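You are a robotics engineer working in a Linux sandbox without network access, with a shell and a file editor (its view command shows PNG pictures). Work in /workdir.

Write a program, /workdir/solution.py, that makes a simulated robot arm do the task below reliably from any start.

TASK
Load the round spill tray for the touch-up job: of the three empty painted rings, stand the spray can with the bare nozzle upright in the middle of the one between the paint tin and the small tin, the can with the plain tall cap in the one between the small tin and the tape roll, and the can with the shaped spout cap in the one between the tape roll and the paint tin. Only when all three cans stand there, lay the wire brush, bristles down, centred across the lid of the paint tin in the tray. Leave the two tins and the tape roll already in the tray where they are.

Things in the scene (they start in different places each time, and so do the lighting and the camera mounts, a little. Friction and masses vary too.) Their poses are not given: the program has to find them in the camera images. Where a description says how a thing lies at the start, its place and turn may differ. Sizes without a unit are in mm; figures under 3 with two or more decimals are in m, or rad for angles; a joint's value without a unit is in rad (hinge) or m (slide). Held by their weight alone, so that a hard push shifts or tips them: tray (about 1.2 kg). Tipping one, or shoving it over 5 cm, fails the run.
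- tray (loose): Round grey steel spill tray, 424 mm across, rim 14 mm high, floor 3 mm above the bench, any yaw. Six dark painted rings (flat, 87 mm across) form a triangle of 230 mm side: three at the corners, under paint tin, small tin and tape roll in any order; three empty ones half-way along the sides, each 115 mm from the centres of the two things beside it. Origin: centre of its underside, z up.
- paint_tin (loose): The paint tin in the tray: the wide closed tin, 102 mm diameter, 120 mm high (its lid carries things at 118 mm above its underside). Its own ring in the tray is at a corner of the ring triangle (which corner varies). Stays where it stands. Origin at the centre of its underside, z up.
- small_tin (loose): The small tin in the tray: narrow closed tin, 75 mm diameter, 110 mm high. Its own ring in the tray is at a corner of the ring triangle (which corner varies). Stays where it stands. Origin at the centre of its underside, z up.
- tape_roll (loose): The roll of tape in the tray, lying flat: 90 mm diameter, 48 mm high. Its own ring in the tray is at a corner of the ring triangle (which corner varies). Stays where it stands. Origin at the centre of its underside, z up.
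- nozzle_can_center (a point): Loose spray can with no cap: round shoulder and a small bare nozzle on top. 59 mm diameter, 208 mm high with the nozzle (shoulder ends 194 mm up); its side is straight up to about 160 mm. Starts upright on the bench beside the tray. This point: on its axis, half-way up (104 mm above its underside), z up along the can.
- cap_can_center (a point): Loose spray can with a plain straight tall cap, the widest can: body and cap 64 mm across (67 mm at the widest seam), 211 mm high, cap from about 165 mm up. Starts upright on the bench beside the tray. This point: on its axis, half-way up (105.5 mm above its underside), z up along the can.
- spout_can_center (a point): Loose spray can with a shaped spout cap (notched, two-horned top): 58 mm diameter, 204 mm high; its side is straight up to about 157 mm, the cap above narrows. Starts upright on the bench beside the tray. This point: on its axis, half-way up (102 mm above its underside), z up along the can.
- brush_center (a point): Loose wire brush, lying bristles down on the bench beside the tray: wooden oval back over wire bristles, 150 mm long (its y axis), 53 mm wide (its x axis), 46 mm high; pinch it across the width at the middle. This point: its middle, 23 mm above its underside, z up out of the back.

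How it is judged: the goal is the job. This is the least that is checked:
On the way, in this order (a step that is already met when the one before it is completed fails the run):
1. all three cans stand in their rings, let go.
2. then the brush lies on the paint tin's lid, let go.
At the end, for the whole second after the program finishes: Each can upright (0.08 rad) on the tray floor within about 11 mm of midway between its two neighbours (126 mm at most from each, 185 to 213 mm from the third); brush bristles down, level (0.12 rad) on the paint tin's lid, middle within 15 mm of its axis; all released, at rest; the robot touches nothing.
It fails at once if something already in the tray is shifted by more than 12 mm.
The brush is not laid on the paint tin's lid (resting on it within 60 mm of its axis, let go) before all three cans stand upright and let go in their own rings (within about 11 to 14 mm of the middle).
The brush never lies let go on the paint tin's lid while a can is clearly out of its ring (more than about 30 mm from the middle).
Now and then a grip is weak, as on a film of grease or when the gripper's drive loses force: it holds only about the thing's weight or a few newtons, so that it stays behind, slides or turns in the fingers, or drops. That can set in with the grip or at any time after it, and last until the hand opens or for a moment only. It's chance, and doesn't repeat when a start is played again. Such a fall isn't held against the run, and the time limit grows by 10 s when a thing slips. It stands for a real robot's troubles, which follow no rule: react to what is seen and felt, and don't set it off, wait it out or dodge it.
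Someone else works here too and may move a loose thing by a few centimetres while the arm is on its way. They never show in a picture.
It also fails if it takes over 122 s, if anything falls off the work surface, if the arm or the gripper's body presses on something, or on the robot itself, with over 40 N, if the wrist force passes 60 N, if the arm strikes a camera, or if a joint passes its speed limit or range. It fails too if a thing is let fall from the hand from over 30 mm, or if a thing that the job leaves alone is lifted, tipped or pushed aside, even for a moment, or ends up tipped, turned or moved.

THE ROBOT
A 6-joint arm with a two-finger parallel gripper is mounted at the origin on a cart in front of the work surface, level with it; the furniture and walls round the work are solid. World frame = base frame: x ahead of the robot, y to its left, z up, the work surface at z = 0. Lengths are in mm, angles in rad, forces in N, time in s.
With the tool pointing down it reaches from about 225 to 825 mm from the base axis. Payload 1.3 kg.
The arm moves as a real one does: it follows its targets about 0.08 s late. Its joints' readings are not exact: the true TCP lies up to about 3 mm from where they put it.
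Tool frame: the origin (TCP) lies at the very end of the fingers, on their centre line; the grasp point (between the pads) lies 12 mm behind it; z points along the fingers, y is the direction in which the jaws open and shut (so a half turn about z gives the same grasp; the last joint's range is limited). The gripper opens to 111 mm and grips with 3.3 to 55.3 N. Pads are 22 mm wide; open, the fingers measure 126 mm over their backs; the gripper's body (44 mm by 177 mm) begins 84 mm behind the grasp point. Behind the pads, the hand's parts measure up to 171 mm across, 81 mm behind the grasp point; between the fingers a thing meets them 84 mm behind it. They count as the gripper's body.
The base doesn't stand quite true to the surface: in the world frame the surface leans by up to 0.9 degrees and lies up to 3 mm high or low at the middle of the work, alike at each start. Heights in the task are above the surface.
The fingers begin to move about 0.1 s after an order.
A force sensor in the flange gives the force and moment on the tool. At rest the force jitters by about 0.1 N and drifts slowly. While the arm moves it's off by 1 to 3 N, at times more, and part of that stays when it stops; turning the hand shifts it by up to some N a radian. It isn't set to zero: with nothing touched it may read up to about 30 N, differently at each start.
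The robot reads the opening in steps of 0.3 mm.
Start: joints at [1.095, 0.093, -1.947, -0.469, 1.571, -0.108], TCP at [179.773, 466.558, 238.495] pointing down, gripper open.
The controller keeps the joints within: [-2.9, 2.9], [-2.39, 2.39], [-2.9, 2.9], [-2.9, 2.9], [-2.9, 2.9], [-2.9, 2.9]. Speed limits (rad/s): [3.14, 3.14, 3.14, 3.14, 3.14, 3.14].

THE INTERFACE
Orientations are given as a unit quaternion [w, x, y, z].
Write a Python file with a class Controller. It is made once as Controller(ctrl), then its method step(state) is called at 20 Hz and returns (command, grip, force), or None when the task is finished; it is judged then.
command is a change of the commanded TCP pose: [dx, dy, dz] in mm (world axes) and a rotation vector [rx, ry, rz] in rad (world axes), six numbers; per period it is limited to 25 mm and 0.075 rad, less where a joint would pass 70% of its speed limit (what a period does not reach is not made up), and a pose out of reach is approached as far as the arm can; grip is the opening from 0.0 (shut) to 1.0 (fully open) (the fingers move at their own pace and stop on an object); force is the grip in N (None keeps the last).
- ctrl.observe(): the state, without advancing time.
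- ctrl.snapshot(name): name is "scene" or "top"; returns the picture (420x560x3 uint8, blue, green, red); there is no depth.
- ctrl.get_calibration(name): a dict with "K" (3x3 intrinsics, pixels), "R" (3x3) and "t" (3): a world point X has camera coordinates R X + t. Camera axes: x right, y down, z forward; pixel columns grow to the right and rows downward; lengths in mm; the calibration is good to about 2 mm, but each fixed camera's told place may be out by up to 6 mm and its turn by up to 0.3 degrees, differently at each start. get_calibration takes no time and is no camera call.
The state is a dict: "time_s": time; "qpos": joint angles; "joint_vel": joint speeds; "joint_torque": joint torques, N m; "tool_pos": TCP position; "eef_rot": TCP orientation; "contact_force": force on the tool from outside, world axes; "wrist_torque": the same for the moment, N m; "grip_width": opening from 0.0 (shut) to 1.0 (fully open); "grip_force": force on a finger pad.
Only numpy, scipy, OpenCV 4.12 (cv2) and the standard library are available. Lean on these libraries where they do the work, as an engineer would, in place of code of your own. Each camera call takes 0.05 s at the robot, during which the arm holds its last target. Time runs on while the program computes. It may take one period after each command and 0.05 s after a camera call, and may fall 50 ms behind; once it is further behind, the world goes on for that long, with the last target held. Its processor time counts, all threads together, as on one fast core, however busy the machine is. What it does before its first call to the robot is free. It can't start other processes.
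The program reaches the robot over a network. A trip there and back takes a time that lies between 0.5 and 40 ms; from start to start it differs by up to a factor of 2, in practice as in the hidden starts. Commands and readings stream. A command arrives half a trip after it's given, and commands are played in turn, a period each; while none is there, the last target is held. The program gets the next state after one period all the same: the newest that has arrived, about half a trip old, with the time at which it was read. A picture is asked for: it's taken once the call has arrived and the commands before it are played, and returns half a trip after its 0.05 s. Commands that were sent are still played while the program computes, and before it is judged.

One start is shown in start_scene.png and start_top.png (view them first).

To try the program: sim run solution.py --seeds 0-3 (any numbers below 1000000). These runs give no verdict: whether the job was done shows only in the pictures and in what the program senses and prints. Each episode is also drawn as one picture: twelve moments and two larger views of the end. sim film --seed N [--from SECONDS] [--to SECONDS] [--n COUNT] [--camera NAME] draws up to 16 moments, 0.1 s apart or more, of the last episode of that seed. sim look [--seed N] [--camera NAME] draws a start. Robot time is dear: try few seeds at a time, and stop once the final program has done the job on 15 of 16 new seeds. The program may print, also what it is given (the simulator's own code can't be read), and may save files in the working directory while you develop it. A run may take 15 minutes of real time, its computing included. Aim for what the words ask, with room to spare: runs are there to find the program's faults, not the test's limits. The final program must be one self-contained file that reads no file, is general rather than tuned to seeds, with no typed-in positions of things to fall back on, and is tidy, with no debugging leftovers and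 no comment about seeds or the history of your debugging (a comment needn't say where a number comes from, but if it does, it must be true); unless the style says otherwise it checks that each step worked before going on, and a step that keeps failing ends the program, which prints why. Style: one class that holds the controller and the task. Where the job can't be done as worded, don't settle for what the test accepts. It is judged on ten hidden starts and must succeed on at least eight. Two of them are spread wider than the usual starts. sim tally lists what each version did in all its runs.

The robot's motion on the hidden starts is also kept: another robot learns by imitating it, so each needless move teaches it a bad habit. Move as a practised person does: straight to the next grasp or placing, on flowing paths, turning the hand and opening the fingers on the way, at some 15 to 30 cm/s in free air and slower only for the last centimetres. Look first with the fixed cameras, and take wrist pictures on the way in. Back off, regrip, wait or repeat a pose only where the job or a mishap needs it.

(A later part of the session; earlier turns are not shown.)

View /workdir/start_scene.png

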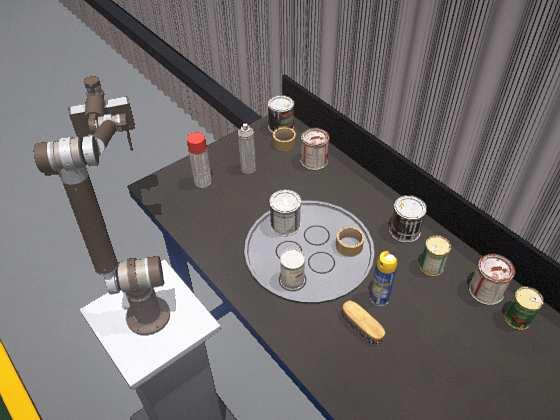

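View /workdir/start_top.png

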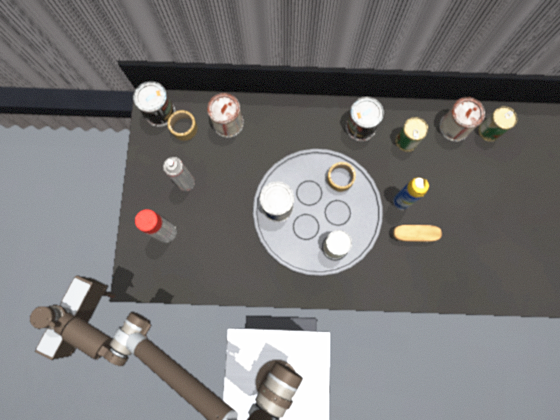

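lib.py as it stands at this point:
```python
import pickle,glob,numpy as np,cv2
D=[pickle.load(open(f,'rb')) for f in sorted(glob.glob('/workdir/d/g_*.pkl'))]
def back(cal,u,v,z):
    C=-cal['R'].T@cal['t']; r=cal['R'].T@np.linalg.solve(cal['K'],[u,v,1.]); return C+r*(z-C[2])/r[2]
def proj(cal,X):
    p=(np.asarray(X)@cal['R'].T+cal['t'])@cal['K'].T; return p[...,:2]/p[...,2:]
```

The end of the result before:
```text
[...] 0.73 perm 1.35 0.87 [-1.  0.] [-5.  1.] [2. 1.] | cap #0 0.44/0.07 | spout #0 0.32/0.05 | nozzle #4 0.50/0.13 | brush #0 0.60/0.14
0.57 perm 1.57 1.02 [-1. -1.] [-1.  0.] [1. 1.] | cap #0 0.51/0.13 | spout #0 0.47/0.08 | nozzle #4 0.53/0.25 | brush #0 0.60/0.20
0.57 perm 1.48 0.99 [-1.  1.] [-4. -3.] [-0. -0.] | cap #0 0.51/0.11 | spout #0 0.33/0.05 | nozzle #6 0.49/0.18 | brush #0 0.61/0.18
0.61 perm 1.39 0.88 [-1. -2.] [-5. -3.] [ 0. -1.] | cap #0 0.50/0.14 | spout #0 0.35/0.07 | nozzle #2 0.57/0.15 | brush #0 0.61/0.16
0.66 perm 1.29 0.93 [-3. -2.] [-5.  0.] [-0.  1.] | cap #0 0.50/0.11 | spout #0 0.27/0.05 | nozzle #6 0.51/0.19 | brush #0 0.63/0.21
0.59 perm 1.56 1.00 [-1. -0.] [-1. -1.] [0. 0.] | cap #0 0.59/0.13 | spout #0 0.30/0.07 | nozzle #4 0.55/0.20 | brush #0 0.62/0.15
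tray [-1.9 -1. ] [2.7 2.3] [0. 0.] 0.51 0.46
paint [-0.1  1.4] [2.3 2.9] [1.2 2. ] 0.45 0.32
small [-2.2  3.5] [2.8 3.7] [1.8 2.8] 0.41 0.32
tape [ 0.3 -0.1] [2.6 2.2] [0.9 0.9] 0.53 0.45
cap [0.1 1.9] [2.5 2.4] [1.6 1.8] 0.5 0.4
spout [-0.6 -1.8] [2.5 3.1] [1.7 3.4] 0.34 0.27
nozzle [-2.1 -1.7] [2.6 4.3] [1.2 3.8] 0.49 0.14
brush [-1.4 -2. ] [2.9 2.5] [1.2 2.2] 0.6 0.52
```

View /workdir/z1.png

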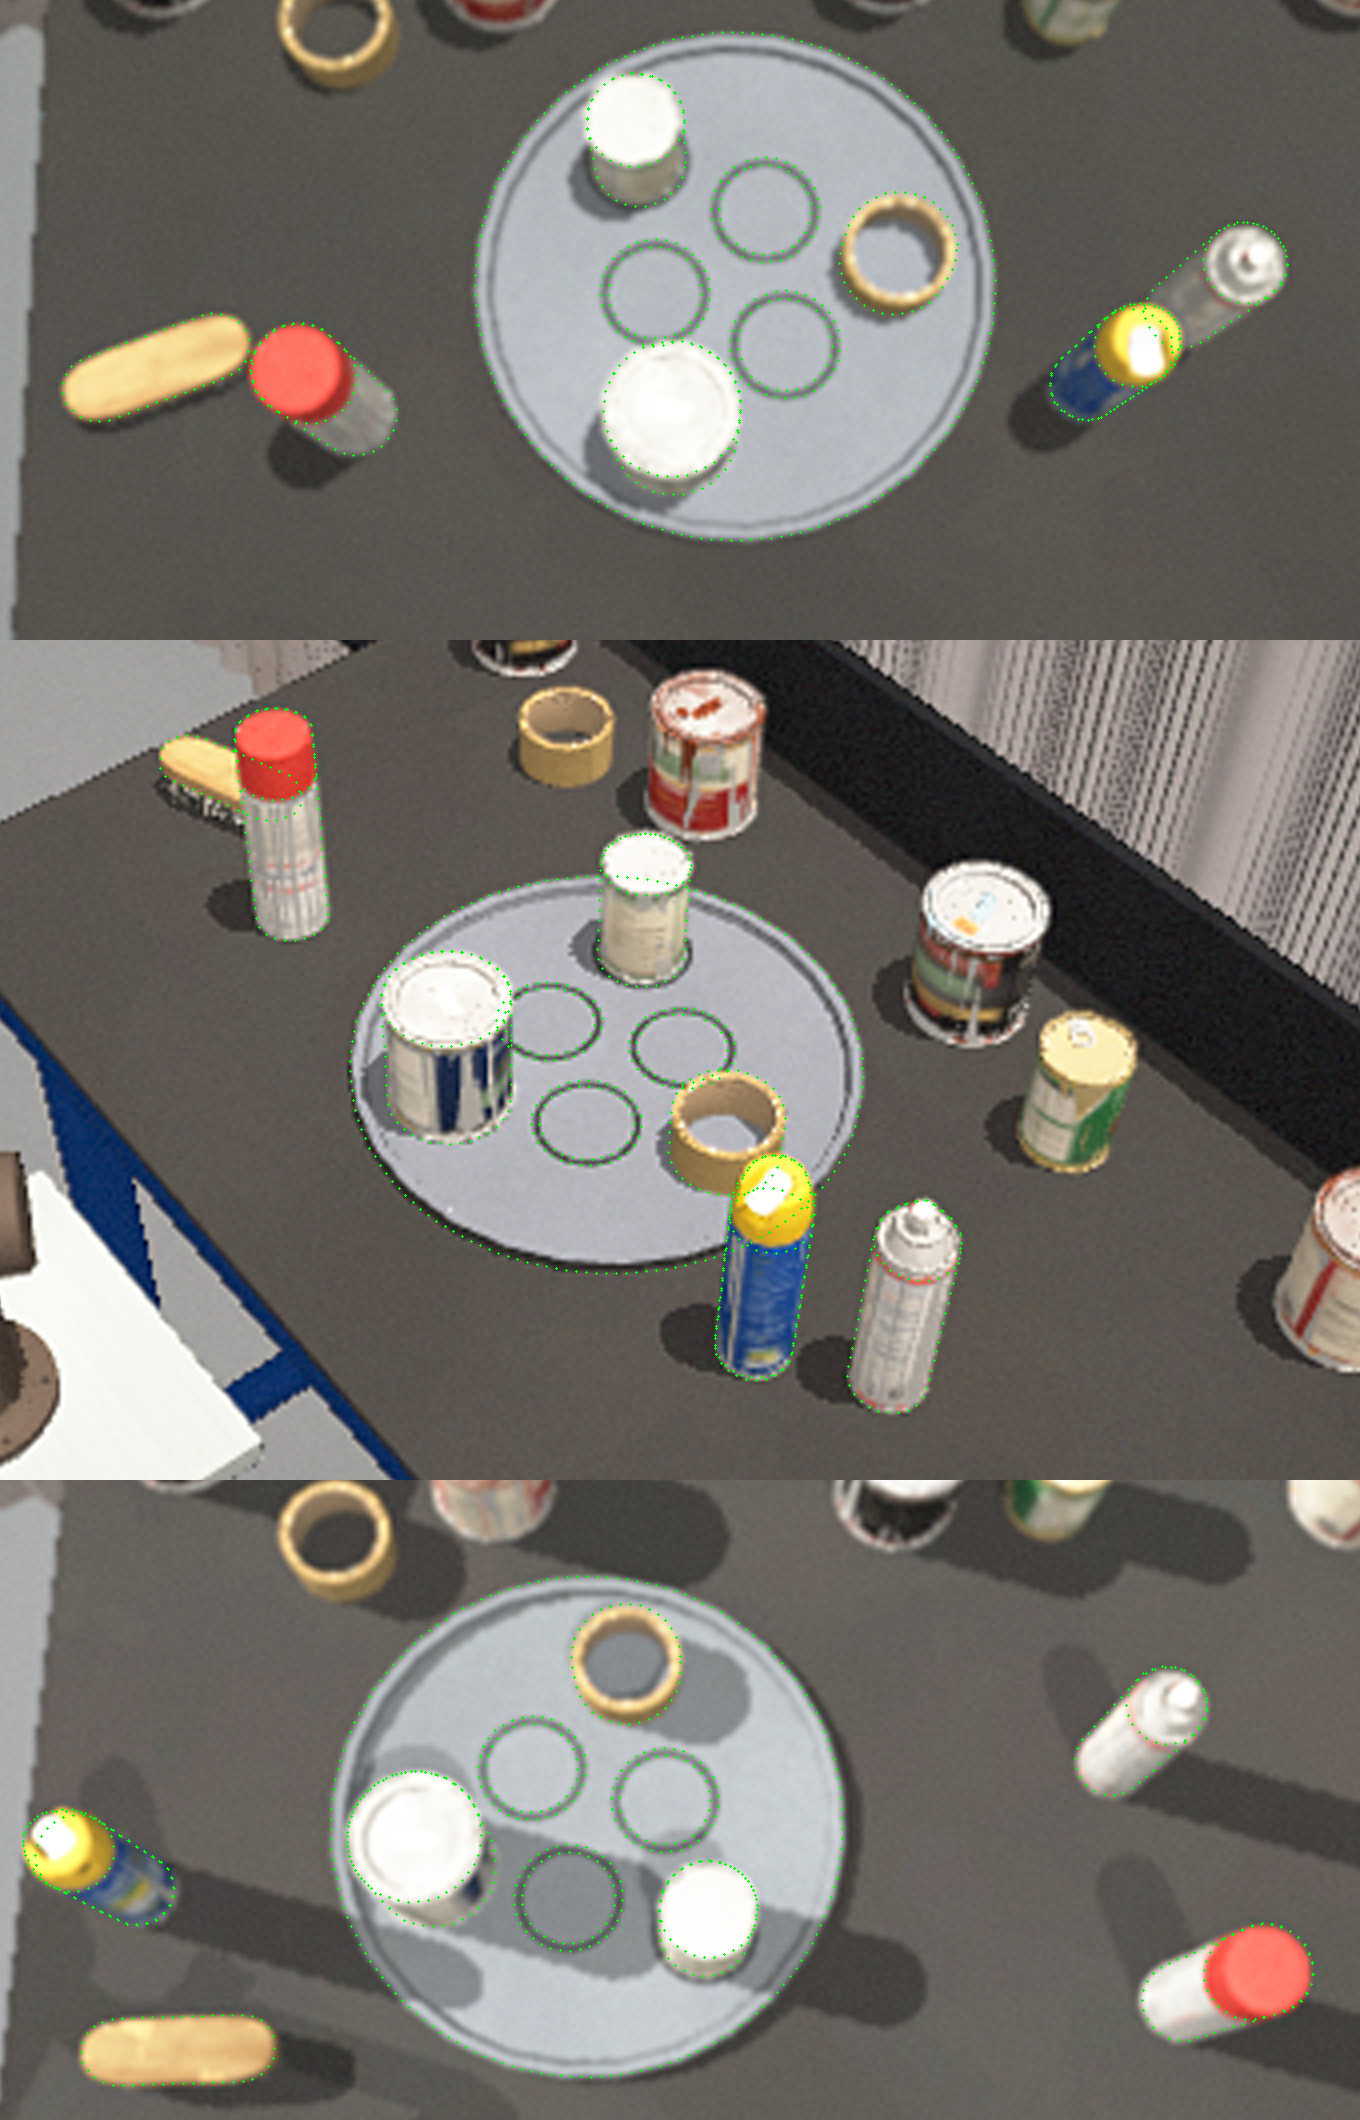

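```bash
cd /workdir; cat > solution.py <<'E'
"""Load the spill tray: three spray cans into their rings, then the brush onto the paint tin.

Things are found by matching their projected outlines to the edges in both fixed cameras.
The cameras are corrected against the white plate on the back of the hand. Motion is a sum of
overlapping smooth strokes (lift, traverse, descend), so a late look can bend the path.
"""
import itertools
from collections import Counter, deque

import cv2
import numpy as np
from scipy.optimize import least_squares
from scipy.spatial.transform import Rotation

cv2.setNumThreads(1)

# ---------------------------------------------------------------- geometry


def turn(yaw):
    return Rotation.from_rotvec([0, 0, yaw])


def down(yaw):
    """The tool pointing down with its x axis at this heading."""
    return turn(yaw) * Rotation.from_rotvec([np.pi, 0, 0])


def heading(rot):
    x = rot.apply([1, 0, 0])
    return np.arctan2(x[1], x[0])


def on_bench(xy, height=0.0):
    """The point at this height over the bench, which leans a little in the base frame."""
    return np.array([xy[0], xy[1], height - 3 + 0.005 * (xy[0] - 550) - 0.003 * xy[1]])


def apart(a, b):
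    return np.hypot(a[0] - b[0], a[1] - b[1])


def solid(*profile, n=28, at=(0, 0)):
    """Points on a solid of revolution with these (height, radius) sections."""
    a = np.linspace(0, 2 * np.pi, n, endpoint=False)
    return np.vstack([np.c_[at[0] + r * np.cos(a), at[1] + r * np.sin(a), np.full(n, z)]
                      for z, r in profile])


def oval(z, half_length, half_width):
    a = np.linspace(0, np.pi, 14)
    end = np.c_[half_length - half_width + half_width * np.sin(a), half_width * np.cos(a)]
    return np.c_[np.vstack([end, -end]), np.full(28, z)]


def box(xs, ys, zs):
    return np.array(list(itertools.product(xs, ys, zs)), float)


def rod(a, b, radius):
    length = np.linalg.norm(b - a)
    axis = (b - a) / length
    across = np.linalg.svd(axis[None])[2][1:]
    return a + solid((0, radius), (length, radius), n=10) @ np.vstack([across, axis])


def lattice(span, step):
    axes = [np.arange(-round(a / b), round(a / b) + 1) * b for a, b in zip(span, step)]
    return np.stack(np.meshgrid(*axes), -1).reshape(-1, len(span))


# ---------------------------------------------------------------- the things

CANS = ("nozzle", "cap", "spout")
FIXED = ("paint", "small", "tape")
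BETWEEN = {"nozzle": ("paint", "small"), "cap": ("small", "tape"), "spout": ("tape", "paint")}
SIZE = {"nozzle": (29.5, 208), "cap": (33, 211), "spout": (29, 204), "brush": (26.5, 46),
        "paint": (51, 120), "small": (37.5, 110), "tape": (45, 48), "tray": (212, 14)}
GRASP_HEIGHT = {"nozzle": 127, "cap": 130, "spout": 124, "brush": 20}   # TCP over the underside
TRAY_FLOOR, LID_HEIGHT, CLUTTER_HEIGHT = 3, 118, 135
CORNERS = np.array([turn(k * 2 * np.pi / 3).apply([230 / np.sqrt(3), 0, 0]) for k in range(3)])

# Each shape is a list of convex bodies, each with the cue that rises inwards over its outline.
SHAPES = {
    "cap": [("red", solid((166, 32), (211, 31.5))), ("edge", solid((0, 32), (211, 32)))],
    "spout": [("yellow", solid((158, 29), (180, 28), (203, 21))),
              ("blue", solid((3, 29), (156, 29))),
              ("edge", solid((0, 29), (170, 29), (203, 21)))],
    "nozzle": [("bright", solid((165, 29.5), (176, 28), (194, 16), (208, 6))),
               ("edge", solid((0, 29.5), (172, 29.5), (194, 16), (208, 6)))],
    "brush": [("wood", np.vstack([oval(30, 75, 26.5), oval(44, 73, 24)]))],
    "paint": [("bright", solid((119, 51))), ("edge", solid((0, 51), (119, 51)))],
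    "small": [("bright", solid((110, 37.5))), ("edge", solid((0, 37.5), (110, 37.5)))],
    "tape": [("wood", solid((0, 45), (48, 45)))],
    "tray": [("bright", solid((14, 212), n=72))] + [
        (cue, solid((TRAY_FLOOR, r), at=-corner / 2))
        for corner in CORNERS for cue, r in (("dark", 45), ("bright", 38.5))],
}
CUES = {
    "bright": lambda b, g, r: (b + g + r) / 3,
    "dark": lambda b, g, r: (b + g + r) / -3,
    "white": lambda b, g, r: cv2.morphologyEx(np.minimum(np.minimum(b, g), r), cv2.MORPH_TOPHAT,
                                              np.ones((25, 25), np.uint8)),
    "red": lambda b, g, r: np.maximum(r - np.maximum(g, b) - 25, 0),
    "yellow": lambda b, g, r: np.maximum(np.minimum(r, g) - b - 20, 0),
    "wood": lambda b, g, r: np.maximum(r - b - 20, 0),
    "blue": lambda b, g, r: np.maximum(b - r, 0),
}
# Colours met up each thing's axis, as (cue, height): they say where to try its outline.
COLOURS = {
    "cap": [("red", 175), ("red", 205), ("white", 60)],
    "spout": [("yellow", 165), ("yellow", 185), ("blue", 60)],
    "nozzle": [("white", 30), ("white", 90), ("white", 150), ("white", 190)],
    "brush": [("wood", 40)],
}
GOOD_MATCH, ENOUGH_SEEN = 0.22, 0.12
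RING_TOLERANCE, LID_TOLERANCE = 7.5, 11

# ---------------------------------------------------------------- the robot

START = np.array([179.773, 466.558, 238.495]), down(1.203)
SHOULDER, LINKS = 206.05, (410.6, 337.3, 158.2)
PLATE_CENTRE = np.array([0, 0, -185.0])
PLATE = PLATE_CENTRE + box((-20.5, 20.5), (-83, 83), (0,))
FULL_OPENING, GRIP_FORCE = 111.0, 24.0
PERIOD, TRAVEL_SPEED, LIFT_SPEED, TURN_SPEED, CREEP_SPEED = 0.05, 260, 220, 1.1, 25
MAX_TRIES = 5


def tool_pose(state):
    return np.array(state["tool_pos"]), Rotation.from_quat(state["eef_rot"], scalar_first=True)


def robot_bodies(state):
    """Convex bodies round the arm's links and round the hand."""
    q = state["qpos"]
    out, left = turn(q[0]).apply([[1, 0, 0], [0, 1, 0]])
    joints = [np.array([0, 0, SHOULDER])]
    for length, pitch in zip(LINKS, np.cumsum([q[1], -q[2], q[3]])):
        joints.append(joints[-1] + length * (np.sin(pitch) * out + [0, 0, np.cos(pitch)]))
    shoulder, elbow, wrist, head = joints
    pos, rot = tool_pose(state)
    links = [rod(a + i * left, b + j * left, r) for a, i, b, j, r in (
        (shoulder, -80, shoulder, 85, 55), (shoulder, 70, elbow, 70, 36), (elbow, -20, elbow, 120, 48),
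        (elbow, 7, wrist, 7, 25), (wrist, -38, wrist, 70, 30), (wrist, 54, head, 54, 31))]
    links.append(rod(*(pos + rot.apply([[0, 0, -185], [0, 0, -278]])), 27))
    jaw = state["grip_width"] * FULL_OPENING / 2
    hand = [box((-24, 24), (-90, 90), (-93, -186))]
    hand += [box((-13, 13), (side * jaw, side * (jaw + 9)), (0, -96)) for side in (1, -1)]
    return links, [pos + rot.apply(body) for body in hand]


def stroke(periods, ramp=8):
    """Shares of a move per period: the speed of a move of this many periods, with soft ends."""
    shares = np.convolve(np.ones(max(int(np.ceil(periods)), 1)), np.hanning(ramp + 2)[1:-1])
    return shares / shares.sum()


# ---------------------------------------------------------------- pictures

MAP_CELL, MAP_ORIGIN, MAP_SIZE = 4.0, np.array([160.0, -800.0]), (400, 190)


def project(camera, points):
    p = points @ camera[:, :3].T + camera[:, 3]
    return p[..., :2] / p[..., 2:]


def corrected_camera(told, marks):
    """The projection matrix nearest the told one that puts the (point, pixel) marks right."""
    def camera(x):
        rot = Rotation.from_rotvec(0.0025 * x[:3]).as_matrix() @ told["R"]
        return told["K"] @ np.c_[rot, rot @ (told["R"].T @ told["t"] - 3 * x[3:])]

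    if not marks:
        return camera(np.zeros(6))
    points, pixels = map(np.array, zip(*marks))
    return camera(least_squares(lambda x: np.r_[x, (project(camera(x), points) - pixels).ravel() / 0.5],
                                np.zeros(6), method="lm", max_nfev=20).x)


def cue_image(view, cue):
    if cue not in view:
        view[cue] = CUES[cue](*view["channels"])
    return view[cue]


def cue_gradient(view, cue):
    key = ("gradient", cue)
    if key not in view:
        image = cv2.GaussianBlur(cue_image(view, cue), (3, 3), 0.6)
        view[key] = cv2.merge([cv2.Sobel(image, cv2.CV_32F, dx, 1 - dx, scale=1 / 8) for dx in (1, 0)])
    return view[key]


def depth_image(camera, bodies):
    """Per pixel, the depth of the nearest of these convex bodies."""
    image = np.full((420, 560), 1e5, np.float32)
    depths = [body.mean(0) @ camera[2, :3] + camera[2, 3] for body in bodies]
    for k in np.argsort(depths)[::-1]:
        hull = cv2.convexHull(np.round(project(camera, bodies[k])).astype(np.int32))
        cv2.fillConvexPoly(image, hull, float(depths[k]))
    return cv2.erode(image, np.ones((3, 3), np.uint8))


def outline(camera, body, spacing=2.5):
    """Points along a convex body's outline, and the inward normals there in the picture."""
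    pixels = project(camera, body)
    hull = cv2.convexHull(pixels.astype(np.float32), returnPoints=False).ravel()
    loop = np.r_[hull, hull[0]]
    sides = np.diff(pixels[loop], axis=0)
    lengths = np.linalg.norm(sides, axis=1) + 1e-9
    run = np.r_[0, np.cumsum(lengths)]
    at = np.arange(spacing / 2, run[-1], spacing)
    k = np.searchsorted(run, at) - 1
    share = ((at - run[k]) / lengths[k])[:, None]
    points = body[loop[k]] * (1 - share) + body[loop[k + 1]] * share
    return points, (sides[k, ::-1] * [-1, 1] / lengths[k, None]).astype(np.float32)


def agreement(sights, shape, pose, moves):
    """For each move (x, y, z, yaw) of a shape: how well it lies on edges, and the share in sight.

    A sight is a view with the depth image of whatever may stand in front."""
    pos, rot = pose
    cos, sin = np.cos(moves[:, 3:]).astype(np.float32), np.sin(moves[:, 3:]).astype(np.float32)
    total = seen = count = 0
    for view, depths in sights:
        camera = view["camera"]
        m = camera.astype(np.float32)
        base = ((moves[:, :3] + pos) @ camera[:, :3].T + camera[:, 3]).astype(np.float32)
        for cue, body in shape:
            points, normals = outline(camera, pos + rot.apply(body))
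            x, y, z = (points - pos).T.astype(np.float32)
            x, y = cos * x - sin * y, sin * x + cos * y
            u, v, depth = (m[i, 0] * x + m[i, 1] * y + m[i, 2] * z + base[:, i:i + 1] for i in range(3))
            u, v = u / depth, v / depth
            g = cv2.remap(cue_gradient(view, "bright" if cue == "edge" else cue), u, v, cv2.INTER_LINEAR)
            across = g[..., 0] * normals[:, 0] + g[..., 1] * normals[:, 1]
            along = np.abs(g[..., 0] * normals[:, 1] - g[..., 1] * normals[:, 0])
            value = (np.abs(across) - along if cue == "edge" else across) / (np.abs(across) + along + 10)
            visible = cv2.remap(depths, u, v, cv2.INTER_NEAREST) > depth
            total = total + (value * visible).sum(1)
            seen = seen + visible.sum(1)
            count += len(points)
    return total / (seen + 0.1 * count), seen / count


def match(sights, shape, pose, span):
    """The best pose within a span (x, y, z, yaw) of this one, its score and the share in sight."""
    step = np.array([4, 4, 4, 0.06])
    moves = lattice(span, step)
    best = moves[agreement(sights, shape, pose, moves)[0].argmax()]
    moves = best + lattice(np.minimum(span, step), step / [4, 4, 2, 3])
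    scores, seen = agreement(sights, shape, pose, moves)
    weights = np.maximum(scores - scores.max() + 0.03, 0)
    move = weights @ moves / weights.sum()
    return (pose[0] + move[:3], turn(move[3]) * pose[1]), scores.max(), seen[scores.argmax()]


def plan_view(view, image, height):
    """The picture as a map of the level plane at this height."""
    plane = np.array([[0, MAP_CELL, MAP_ORIGIN[0]], [MAP_CELL, 0, MAP_ORIGIN[1]], [0, 0, height], [0, 0, 1]])
    return cv2.warpPerspective(image, view["camera"] @ plane, MAP_SIZE,
                               flags=cv2.WARP_INVERSE_MAP | cv2.INTER_LINEAR)


def ring_mean(plan, inner, outer):
    n = int(outer / MAP_CELL) + 1
    radius = MAP_CELL * np.hypot(*np.mgrid[-n:n + 1, -n:n + 1])
    kernel = ((radius >= inner) & (radius <= outer)).astype(np.float32)
    return cv2.filter2D(plan, -1, kernel / kernel.sum())


def peaks(plan, count):
    cells = np.argwhere((plan >= cv2.dilate(plan, np.ones((11, 11), np.uint8))) & (plan > 0))
    return MAP_ORIGIN + MAP_CELL * cells[np.argsort(-plan[tuple(cells.T)])[:count]]


# ---------------------------------------------------------------- clearance
# Obstacles are upright discs (x, y, radius, top). The hand and its load are discs too:
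# (x, y in the tool frame, radius, underside over the TCP).


def hand_discs(opening):
    return [(0, y, 30, 93) for y in (-66, -33, 0, 33, 66)] + [
        (0, side * (opening / 2 + 4), 13, 0) for side in (1, -1)]


def load_discs(name):
    radius, hang = SIZE[name][0], GRASP_HEIGHT[name]
    xs = (-48, -24, 0, 24, 48) if name == "brush" else (0,)
    return hand_discs(2 * radius + 20) + [(x, 0, radius + 1, -hang) for x in xs]


def gaps(xy, yaws, discs, obstacles):
    """Level gaps [pose, disc, obstacle], and the TCP heights at which each pair just passes over."""
    discs = np.array(discs, float)
    centres = (xy[:, 0] + 1j * xy[:, 1])[:, None] + np.exp(1j * yaws)[:, None] * (discs[:, 0] + 1j * discs[:, 1])
    distance = np.abs(centres[..., None] - (obstacles[:, 0] + 1j * obstacles[:, 1]))
    return distance - discs[:, 2:3] - obstacles[:, 2], obstacles[:, 3] - discs[:, 3:]


def route(start, goal, yaws, discs, obstacles):
    """The cheapest arch from start to goal: cost, sideways bow, and least TCP height along it."""
    s = np.linspace(0, 1, 41)
    line = goal[:2] - start[:2]
    side = np.array([-line[1], line[0]]) / (np.linalg.norm(line) + 1e-9)
    floor = max(on_bench(start)[2], on_bench(goal)[2]) - min(d[3] for d in discs)
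    options = []
    for bow in np.array([0, -0.12, 0.12, -0.25, 0.25]) * min(np.linalg.norm(line), 500):
        xy = start[:2] + np.outer(s, line) + np.outer(4 * s * (1 - s), bow * side)
        gap, height = gaps(xy, np.interp(s, (0, 1), yaws), discs, obstacles)
        need = np.where(gap < 22, height, floor).max((1, 2)).clip(floor) + 22
        reach = np.linalg.norm(xy, axis=1)
        overreach = max(reach.max() - max(760, *reach[[0, -1]]), min(300, *reach[[0, -1]]) - reach.min(), 0)
        cost = np.linalg.norm(np.diff(xy, axis=0), axis=1).sum() + 0.2 * abs(bow) + 20 * overreach
        options.append((cost + 2 * max(need.max(), start[2], goal[2]), bow * side, need))
    return min(options, key=lambda option: option[0])


class Controller:
    """The task runs as a generator that yields once per control period."""

    def __init__(self, ctrl):
        self.ctrl = ctrl
        self.state = ctrl.observe()
        self.told = {name: ctrl.get_calibration(name) for name in ("top", "scene")}
        self.marks = {name: [] for name in self.told}
        self.cameras = {name: corrected_camera(told, []) for name, told in self.told.items()}
        self.views = []
        self.poses = {}                     # name -> (middle of the underside, rotation)
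        self.corner = {}                    # name -> corner of the ring triangle
        self.clutter = np.zeros((0, 4))
        self.pos, self.rot = START          # the commanded TCP pose
        self.queue = np.zeros((0, 6))       # its planned changes, a row per period
        self.opening = FULL_OPENING
        self.forces = deque(maxlen=12)
        self.held = None                    # (name, its pose in the tool frame)
        self.task = self.run()

    def step(self, state):
        self.state = state
        self.forces.append(np.array(state["contact_force"]))
        try:
            next(self.task)
        except StopIteration as end:
            print(end.value)
            return None
        command = self.queue[:1].sum(0)
        self.queue = self.queue[1:]
        self.pos = self.pos + command[:3]
        self.rot = Rotation.from_rotvec(command[3:]) * self.rot
        return command, self.opening / FULL_OPENING, GRIP_FORCE

    def note(self, text):
        print(f"{self.state['time_s']:5.1f} s: {text}")

    # ------------------------------------------------------------ the job

    def run(self):
        self.look()
        self.calibrate()
        if not self.find_tray():
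            return "Stopped: the tray and the things in it were not found."
        for name in ("cap", "spout", "nozzle", "brush"):
            if not self.find(name):
                return f"Stopped: the {name} was not found."
        self.find_clutter()
        tries = Counter()
        while name := self.next_thing():
            tries[name] += 1
            if tries[name] > MAX_TRIES:
                return f"Stopped: the {name} is not in place after {MAX_TRIES} tries."
            if (yield from self.pick(name)):
                yield from self.place(name)
            if name == "brush":
                self.add_move([0, 0, 70], LIFT_SPEED)
                yield from self.finish()
                self.look()
                for other in ("tray", "paint", "brush") + CANS:
                    self.track(other)
        return "Done: " + ", ".join(f"{name} {self.miss(name):.1f} mm" for name in CANS + ("brush",))

    def home(self, name):
        """Where the middle of a thing's underside belongs."""
        if name == "brush":
            return on_bench(self.poses["paint"][0], TRAY_FLOOR + LID_HEIGHT)
        pos, rot = self.poses["tray"]
        middle = np.mean([CORNERS[self.corner[other]] for other in BETWEEN[name]], axis=0)
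        return on_bench(pos + rot.apply(middle), TRAY_FLOOR)

    def miss(self, name):
        return apart(self.poses[name][0], self.home(name))

    def cans_to_do(self):
        return [name for name in CANS if self.miss(name) > RING_TOLERANCE]

    def next_thing(self):
        cans = self.cans_to_do()
        if not cans:
            return "brush" if self.miss("brush") > LID_TOLERANCE else None
        return min(itertools.permutations(cans), key=self.effort)[0]

    def effort(self, order):
        """The length of the moves that load the cans in this order."""
        poses, here, total = dict(self.poses), self.pos, 0
        for name in order:
            start, goal = poses.pop(name)[0], self.home(name)
            hang = [0, 0, GRASP_HEIGHT[name]]
            total += apart(here, start)
            total += route(start + hang, goal + hang, (0, 0), load_discs(name)[-1:], self.obstacles(poses))[0]
            poses[name], here = (goal, turn(0)), goal
        return total + apart(here, poses["brush"][0])

    def pick(self, name):
        def grasp():
            pos, rot = self.poses[name]
            point = pos + [0, 0, GRASP_HEIGHT[name]]
            return point, self.choose_yaw(point, hand_discs(FULL_OPENING), name,
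                                          heading(rot) if name == "brush" else None)

        def look_again():
            self.look()
            before = self.poses[name][0]
            r = self.track(name)
            self.note(f"approach {name} moved {(self.poses[name][0] - before).round(1)} {r}")
            return grasp()

        self.opening = FULL_OPENING
        discs = hand_discs(FULL_OPENING) + [(0, 0, FULL_OPENING / 2, 0)]
        yield from self.travel(*grasp(), discs, look_again)
        for other in CANS:
            if other != name:
                r = self.track(other)
                self.note(f"   {other} miss {self.miss(other):.1f} {r}")
                yield
        yield from self.finish()
        yield from self.settle()
        self.opening = 0
        yield
        self.look()
        self.calibrate()
        r = self.track(name, 24)
        self.note(f"grasp {name} off {(self.poses[name][0] - self.state['tool_pos']).round(1)} {r}")
        for _ in range(40):
            yield
            if self.state["grip_force"] > 0.7 * GRIP_FORCE:
                break
        self.note(f"width {self.state['grip_width'] * FULL_OPENING:.1f}")
        pos, rot = tool_pose(self.state)
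        thing_pos, thing_rot = self.poses.pop(name)
        offset = rot.inv().apply(thing_pos - pos) * [1, 0, 1]
        self.held = name, (offset, rot.inv() * thing_rot)
        return True

    def place(self, name):
        offset, attitude = self.held[1]

        def release():
            yaw = self.choose_yaw(self.home(name) + [0, 0, GRASP_HEIGHT[name]], load_discs(name), name)
            return self.home(name) - down(yaw).apply(offset) + [0, 0, 7], yaw

        def look_again():
            self.look()
            before = self.poses["tray"][0]
            r = self.track("tray", 24)
            self.note(f"tray moved {(self.poses['tray'][0] - before).round(1)} {r}")
            return release()

        yield from self.travel(*release(), load_discs(name), look_again)
        self.add_stroke(np.full(12, 1 / 12), [0, 0, -15], max(len(self.queue) - 4, 0))
        while len(self.queue) > 12:
            yield
        base = np.median(self.forces, axis=0)[2]
        for _ in range(15):
            if self.forces[-1][2] - base > 4:
                break
            yield
        self.queue = self.queue[:0]
        pos, rot = tool_pose(self.state)
        self.note(f"touch {(pos + rot.apply(offset) - self.home(name)).round(1)} {self.forces[-1][2] - base:.1f}")
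        self.add_stroke(np.ones(1), [0, 0, pos[2] - self.pos[2]])
        self.opening = min(2 * SIZE[name][0] + 36, FULL_OPENING)
        self.poses[name] = self.home(name), rot * attitude
        self.held = None
        yield
        self.look()
        self.calibrate()
        while self.state["grip_width"] * FULL_OPENING < 2 * SIZE[name][0] + 14:
            yield

    # ------------------------------------------------------------ motion

    def add_stroke(self, shares, change, delay=0):
        """Lay a stroke over the planned motion, starting this many periods from now."""
        end = delay + len(shares)
        self.queue = np.pad(self.queue, ((0, max(end - len(self.queue), 0)), (0, 0)))
        self.queue[delay:end, :len(change)] += np.outer(shares, change)

    def add_move(self, change, speed, delay=0):
        change = np.r_[change, 0, 0, 0][:6]
        seconds = max(np.linalg.norm(change[:3]) / speed, np.linalg.norm(change[3:]) / TURN_SPEED)
        self.add_stroke(stroke(seconds / PERIOD), change, delay)

    def aim(self):
        """The commanded pose at the end of the planned motion."""
        change = self.queue.sum(0)
        return self.pos + change[:3], Rotation.from_rotvec(change[3:]) * self.rot

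    def finish(self):
        while len(self.queue):
            yield

    def settle(self):
        for _ in range(8):
            if np.linalg.norm(self.state["tool_pos"] - self.pos) < 2.5:
                return
            yield

    def travel(self, goal, yaw, discs, look_again):
        """Lift and traverse, take a last look on the way, and start the descent to the goal."""
        start, start_yaw = self.pos, heading(self.rot)
        twist = self.twist_to(goal, yaw)
        _, bow, need = route(start, goal, (start_yaw, start_yaw + twist), discs, self.obstacles(self.poses))
        top = max(need.max() + 12, start[2], goal[2])
        distance = apart(start, goal)
        length = np.hypot(distance, 2.5 * np.linalg.norm(bow))
        across = stroke(max(length / TRAVEL_SPEED, abs(twist) / TURN_SPEED) / PERIOD, 10)
        s = np.cumsum(across)
        need = np.interp(s, np.linspace(0, 1, len(need)), need)
        swept = length + 90 * abs(twist)
        need[(s * swept < 3) | ((1 - s) * swept < 3)] = -np.inf
        up, fall = (stroke((top - z) / LIFT_SPEED / PERIOD) for z in (start[2], goal[2]))
        rising = start[2] + (top - start[2]) * np.cumsum(up)
        falling = top + (goal[2] - top) * np.cumsum(fall)
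        ticks = np.arange(len(s))
        wait = max(int((np.searchsorted(rising, need) - ticks).max()), 0)
        descent = wait + int((ticks + 1 - np.searchsorted(-falling, -need))[need > goal[2]].max(initial=0))
        descent = max(descent, len(up) - 4, wait + len(s) - len(fall) + 3)
        self.add_stroke(up, [0, 0, top - start[2]])
        self.add_stroke(across, np.r_[goal[:2] - start[:2], 0, 0, 0, twist], wait)
        self.add_stroke(np.diff(4 * s * (1 - s), prepend=0), bow, wait)
        for _ in range(descent - 2):
            yield
        goal, yaw = look_again()
        pos, rot = self.aim()
        change = np.r_[goal[:2] - pos[:2], 0, 0, 0, (yaw - heading(rot) + np.pi / 2) % np.pi - np.pi / 2]
        self.add_move(change, TRAVEL_SPEED / 2)
        far = np.linalg.norm(change[:2]) + 60 * abs(change[5]) > 12
        self.add_move([0, 0, goal[2] - pos[2]], LIFT_SPEED, max(len(self.queue) - 5, 2) if far else 2)

    def twist_to(self, goal, yaw):
        """The least turn of the hand to this heading that keeps the last joint in range."""
        pos, rot = self.aim()
        twist = (yaw - heading(rot) + np.pi) % (2 * np.pi) - np.pi
        return twist

    def choose_yaw(self, point, discs, name, along=None):
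        """A heading for the hand at a point: clear of other things, and little turning to get there."""
        now = heading(self.aim()[1])
        if along is None:
            twists = np.arange(-15, 16) * np.pi / 20
        else:
            twists = (along - now) % np.pi - np.array([0, np.pi])
        others = {other: pose for other, pose in self.poses.items() if other not in (name, "tray")}
        gap, height = gaps(np.tile(point[:2], (len(twists), 1)), now + twists, discs, self.obstacles(others))
        room = np.where(height + 20 > point[2], gap, 30)[:, :len(hand_discs(0))].min((1, 2))
        if name == "brush":
            room = np.minimum(room, np.where(height - 10 > point[2], gap, 30).min((1, 2)))
        wrist = (np.arctan2(point[1], point[0]) - now + np.pi) % (2 * np.pi) - np.pi - twists
        cost = np.abs(twists) + 0.15 * np.maximum(25 - room, 0) + 20 * np.maximum(np.abs(wrist) - 2.4, 0)
        cost += 1.5 * np.maximum(np.abs(wrist) - 1.2, 0) * (along is None)
        return now + twists[cost.argmin()]

    def obstacles(self, poses):
        rows = [self.clutter]
        for name, (pos, rot) in poses.items():
            radius, height = SIZE[name]
            xs = (-48, 0, 48) if name == "brush" else (0,)
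            rows += [np.r_[(pos + rot.apply([x, 0, 0]))[:2], radius, pos[2] + height] for x in xs]
        return np.vstack(rows)

    # ------------------------------------------------------------ seeing

    def look(self):
        self.views = []
        for name, camera in self.cameras.items():
            picture = self.ctrl.snapshot(name)
            self.views.append({"name": name, "camera": camera, "picture": picture, "state": self.ctrl.observe()})
        for view in self.views:
            view["channels"] = cv2.split(view["picture"].astype(np.float32))
            view["links"], view["hand"] = robot_bodies(view["state"])

    def calibrate(self):
        """Correct the cameras by where they see the hand's plate; the arm must be at rest."""
        for view in self.views:
            name, camera = view["name"], view["camera"]
            pos, rot = tool_pose(view["state"])
            reach = 8 if self.marks[name] else 24
            (found, _), score, seen = match([(view, depth_image(camera, view["links"]))], [("bright", PLATE)],
                                            (pos, rot), (reach, reach, 0, 0))
            self.note(f"      plate {name} {(found - pos).round(1)} {score:.2f} {seen:.2f}")
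            if score > 0.45 and seen > 0.25:
                centre = rot.apply(PLATE_CENTRE)
                self.marks[name].append((pos + centre, project(camera, found + centre)))
                view["camera"] = self.cameras[name] = corrected_camera(self.told[name], self.marks[name])

    def bodies(self, view, skip=()):
        """The robot and the known things, as convex bodies."""
        poses = {name: pose for name, pose in self.poses.items() if name not in skip}
        if self.held and self.held[0] not in skip:
            pos, rot = tool_pose(view["state"])
            name, (offset, attitude) = self.held
            poses[name] = pos + rot.apply(offset), rot * attitude
        return view["links"] + view["hand"] + [
            pos + rot.apply(SHAPES[name][0 if name == "tray" else -1][1]) for name, (pos, rot) in poses.items()]

    def sights(self, name):
        return [(view, depth_image(view["camera"], self.bodies(view, (name, "tray")))) for view in self.views]

    def track(self, name, reach=64):
        """Update a thing's pose from the last look; False if it isn't seen near where it was."""
        sights, pose = self.sights(name), self.poses[name]
        if name == "brush":
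            pose = max((match(sights, SHAPES[name], (pose[0], turn(yaw) * pose[1]), (reach, reach, 0, 0))
                        for yaw in (-0.3, 0, 0.3)), key=lambda result: result[1])[0]
            span = (8, 8, 0, 0.24)
        else:
            span = (reach, reach, 0, 0.06 * (name == "tray"))
        pose, score, seen = match(sights, SHAPES[name], pose, span)
        if score > GOOD_MATCH and seen > ENOUGH_SEEN:
            self.poses[name] = pose
        return round(score, 2), round(seen, 2)

    def find_tray(self):
        top, sights = self.views[0], self.sights("tray")
        plan = plan_view(top, cue_image(top, "bright"), 10)
        centre = on_bench(peaks(ring_mean(plan, 175, 205) - ring_mean(plan, 218, 240), 1)[0])
        pose = match(sights, SHAPES["tray"][:1], (centre, turn(0)), (16, 16, 0, 0))[0]
        moves = lattice((0, 0, 0, np.pi / 3), (1, 1, 1, 0.04))
        yaw = moves[agreement(sights, SHAPES["tray"][1:], pose, moves)[0].argmax(), 3]
        (pos, rot), score, _ = match(sights, SHAPES["tray"], (pose[0], turn(yaw)), (4, 4, 0, 0.06))
        self.poses["tray"] = pos, rot
        fits = {(name, k): match(sights, SHAPES[name], (on_bench(corner, TRAY_FLOOR), turn(0)), (4, 4, 0, 0))
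                for name in FIXED for k, corner in enumerate(pos + rot.apply(CORNERS))}
        order = max(itertools.permutations(range(3)), key=lambda o: sum(fits[key][1] for key in zip(FIXED, o)))
        for name, k in zip(FIXED, order):
            self.corner[name], self.poses[name] = k, fits[name, k][0]
            score = min(score, fits[name, k][1])
        return score > GOOD_MATCH

    def find(self, name):
        """Search the whole bench for a can or the brush."""
        sights, shape = self.sights(name), SHAPES[name]
        plan = sum(plan_view(view, np.minimum(cue_image(view, cue), 50), height)
                   for view in self.views for cue, height in COLOURS[name])
        moves = lattice((32, 32, 0, 0) if name == "brush" else (20, 20, 0, 0), (4, 4, 1, 1))
        yaws = np.arange(0, np.pi, 0.3) if name == "brush" else (0,)
        guesses = []
        for xy in peaks(ring_mean(plan, 0, 24), {"nozzle": 24}.get(name, 5)):
            if all(apart(xy, pose[0]) > 50 for other, pose in self.poses.items() if other not in (name, "tray")):
                for yaw in yaws:
                    scores = agreement(sights, shape, (on_bench(xy), turn(yaw)), moves)[0]
                    guesses.append((scores.max(), on_bench(xy + moves[scores.argmax(), :2]), turn(yaw)))
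        if not guesses:
            return False
        pose, score, _ = match(sights, shape, max(guesses, key=lambda guess: guess[0])[1:],
                               (12, 12, 0, 0.18 * (name == "brush")))
        if score > GOOD_MATCH:
            self.poses[name] = pose
        return score > GOOD_MATCH

    def find_clutter(self):
        """Whatever else stands out from the bench is taken to be as tall as a tin."""
        top = self.views[0]
        level = cv2.morphologyEx(top["picture"].max(2), cv2.MORPH_TOPHAT, np.ones((45, 45), np.uint8))
        unknown = cv2.erode(depth_image(top["camera"], self.bodies(top)), np.ones((9, 9), np.uint8)) > 1e4
        plan = plan_view(top, ((level > 80) & unknown).astype(np.float32), 110)
        cells = np.argwhere(cv2.blur(plan, (6, 6))[::6, ::6] > 0.25)
        xy = MAP_ORIGIN + 6 * MAP_CELL * cells
        xy = xy[np.linalg.norm(xy, axis=1) < 900]
        self.clutter = np.c_[xy, np.full(len(xy), 16), np.full(len(xy), CLUTTER_HEIGHT)]
E
cat > wrap.txt <<'E'

import pickle as _pk, time as _tm
class _Spy:
    def __init__(s,c,f): s.c=c; s.f=f
    def observe(s): return s.c.observe()
    def get_calibration(s,n): return s.c.get_calibration(n)
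    def snapshot(s,n):
        im=s.c.snapshot(n); _pk.dump(('pic',n,im,s.c.observe()),s.f); return im
_Base=Controller
class Controller(_Base):
    def __init__(s,c):
        cal={n:c.get_calibration(n) for n in('top','scene')}
        tag='%d'%abs(int(cal['top']['t'][1]*1000)); print('log',tag)
        s._f=open('d/r_%s.pkl'%tag,'wb'); _pk.dump(('cal',cal),s._f)
        super().__init__(_Spy(c,s._f))
    def step(s,st):
        t=_tm.process_time(); r=super().step(st)
        _pk.dump(('st',st,s.pos,s.opening,s.held and s.held[0],_tm.process_time()-t),s._f); s._f.flush()
        return r
E
cat > dev.sh <<'E'
#!/bin/bash
cd /workdir; cat solution.py wrap.txt > dev.py; sim run dev.py --seeds $1
E
chmod +x dev.sh
cat >> lib.py <<'E'
def load(tag):
    out=[]
    with open(f'/workdir/d/r_{tag}.pkl','rb') as f:
        while True:
            try: out.append(pickle.load(f))
            except Exception: return out
class Fake:
    def __init__(s,d): s.d=d
    def observe(s): return s.d['st']
    def snapshot(s,n): return s.d[n]
    def get_calibration(s,n): return s.d[n+'_cal']
E
cat > t4.py <<'E'
from lib import *
import solution as S,time
res=pickle.load(open('d/res.pkl','rb'))
S.Controller.note=lambda s,t:None
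ims=[]
for d,r in zip(D,res):
    c=S.Controller(Fake(d)); t=time.time(); o=c.step(d['st'])
    print(round(time.time()-t,2),len(c.clutter),{k:round(S.apart(c.poses[k][0],r[1][k][0])) for k in c.poses},c.next_thing())
    im=d['top'].copy()
    for u in S.project(c.cameras['top'],np.c_[c.clutter[:,:2],np.zeros(len(c.clutter))]): cv2.circle(im,u.round().astype(int),2,(0,255,0))
    ims.append(im)
cv2.imwrite('z1.png',np.vstack([np.hstack(ims[i:i+3]) for i in (0,12,18)]))
E
python3 t4.py
```

View /workdir/z1.png

```text
0.22 64 {'tray': 0, 'paint': 0, 'small': 0, 'tape': 0, 'cap': 0, 'spout': 0, 'nozzle': 0, 'brush': 0} cap
0.21 66 {'tray': 1, 'paint': 0, 'small': 0, 'tape': 0, 'cap': 0, 'spout': 0, 'nozzle': 0, 'brush': 0} nozzle
0.21 54 {'tray': 0, 'paint': 0, 'small': 0, 'tape': 0, 'cap': 0, 'spout': 0, 'nozzle': 0, 'brush': 1} spout
0.21 81 {'tray': 1, 'paint': 0, 'small': 0, 'tape': 0, 'cap': 0, 'spout': 0, 'nozzle': 0, 'brush': 0} spout
0.22 57 {'tray': 0, 'paint': 0, 'small': 0, 'tape': 0, 'cap': 0, 'spout': 0, 'nozzle': 0, 'brush': 0} cap
0.22 56 {'tray': 0, 'paint': 0, 'small': 0, 'tape': 0, 'cap': 0, 'spout': 0, 'nozzle': 0, 'brush': 0} spout
0.21 46 {'tray': 1, 'paint': 0, 'small': 0, 'tape': 0, 'cap': 0, 'spout': 0, 'nozzle': 0, 'brush': 0} spout
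0.2 46 {'tray': 2, 'paint': 0, 'small': 0, 'tape': 0, 'cap': 0, 'spout': 0, 'nozzle': 0, 'brush': 0} nozzle
0.21 73 {'tray': 0, 'paint': 0, 'small': 0, 'tape': 0, 'cap': 0, 'spout': 0, 'nozzle': 0, 'brush': 0} spout
0.21 60 {'tray': 0, 'paint': 0, 'small': 0, 'tape': 0, 'cap': 0, 'spout': 0, 'nozzle': 0, 'brush': 3} cap
0.28 52 {'tray': 1, 'paint': 0, 'small': 0, 'tape': 0, 'cap': 0, 'spout': 0, 'nozzle': 0, 'brush': 0} cap
0.27 50 {'tray': 0, 'paint': 0, 'small': 0, 'tape': 0, 'cap': 0, 'spout': 0, 'nozzle': 0, 'brush': 0} spout
0.29 67 {'tray': 1, 'paint': 0, 'small': 0, 'tape': 0, 'cap': 0, 'spout': 0, 'nozzle': 0, 'brush': 0} nozzle
0.28 49 {'tray': 1, 'paint': 0, 'small': 0, 'tape': 0, 'cap': 0, 'spout': 0, 'nozzle': 772, 'brush': 0} nozzle
0.27 66 {'tray': 0, 'paint': 0, 'small': 0, 'tape': 0, 'cap': 0, 'spout': 3, 'nozzle': 0, 'brush': 0} cap
0.24 46 {'tray': 0, 'paint': 0, 'small': 0, 'tape': 0, 'cap': 0, 'spout': 0, 'nozzle': 0, 'brush': 0} cap
0.27 45 {'tray': 0, 'paint': 0, 'small': 3, 'tape': 0, 'cap': 0, 'spout': 0, 'nozzle': 0, 'brush': 0} nozzle
0.21 69 {'tray': 1, 'paint': 0, 'small': 0, 'tape': 0, 'cap': 0, 'spout': 0, 'nozzle': 0, 'brush': 1} spout
0.21 38 {'tray': 1, 'paint': 0, 'small': 0, 'tape': 0, 'cap': 0, 'spout': 0, 'nozzle': 0, 'brush': 0} cap
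0.22 78 {'tray': 0, 'paint': 0, 'small': 0, 'tape': 0, 'cap': 0, 'spout': 0, 'nozzle': 0, 'brush': 0} cap
0.21 42 {'tray': 0, 'paint': 0, 'small': 0, 'tape': 0, 'cap': 0, 'spout': 0, 'nozzle': 0, 'brush': 0} spout
0.2 59 {'tray': 2, 'paint': 0, 'small': 0, 'tape': 0, 'cap': 0, 'spout': 0, 'nozzle': 0, 'brush': 1} cap
0.2 54 {'tray': 1, 'paint': 0, 'small': 0, 'tape': 0, 'cap': 0, 'spout': 0, 'nozzle': 0, 'brush': 0} nozzle
0.2 82 {'tray': 0, 'paint': 0, 'small': 0, 'tape': 0, 'cap': 0, 'spout': 0, 'nozzle': 0, 'brush': 0} spout
```

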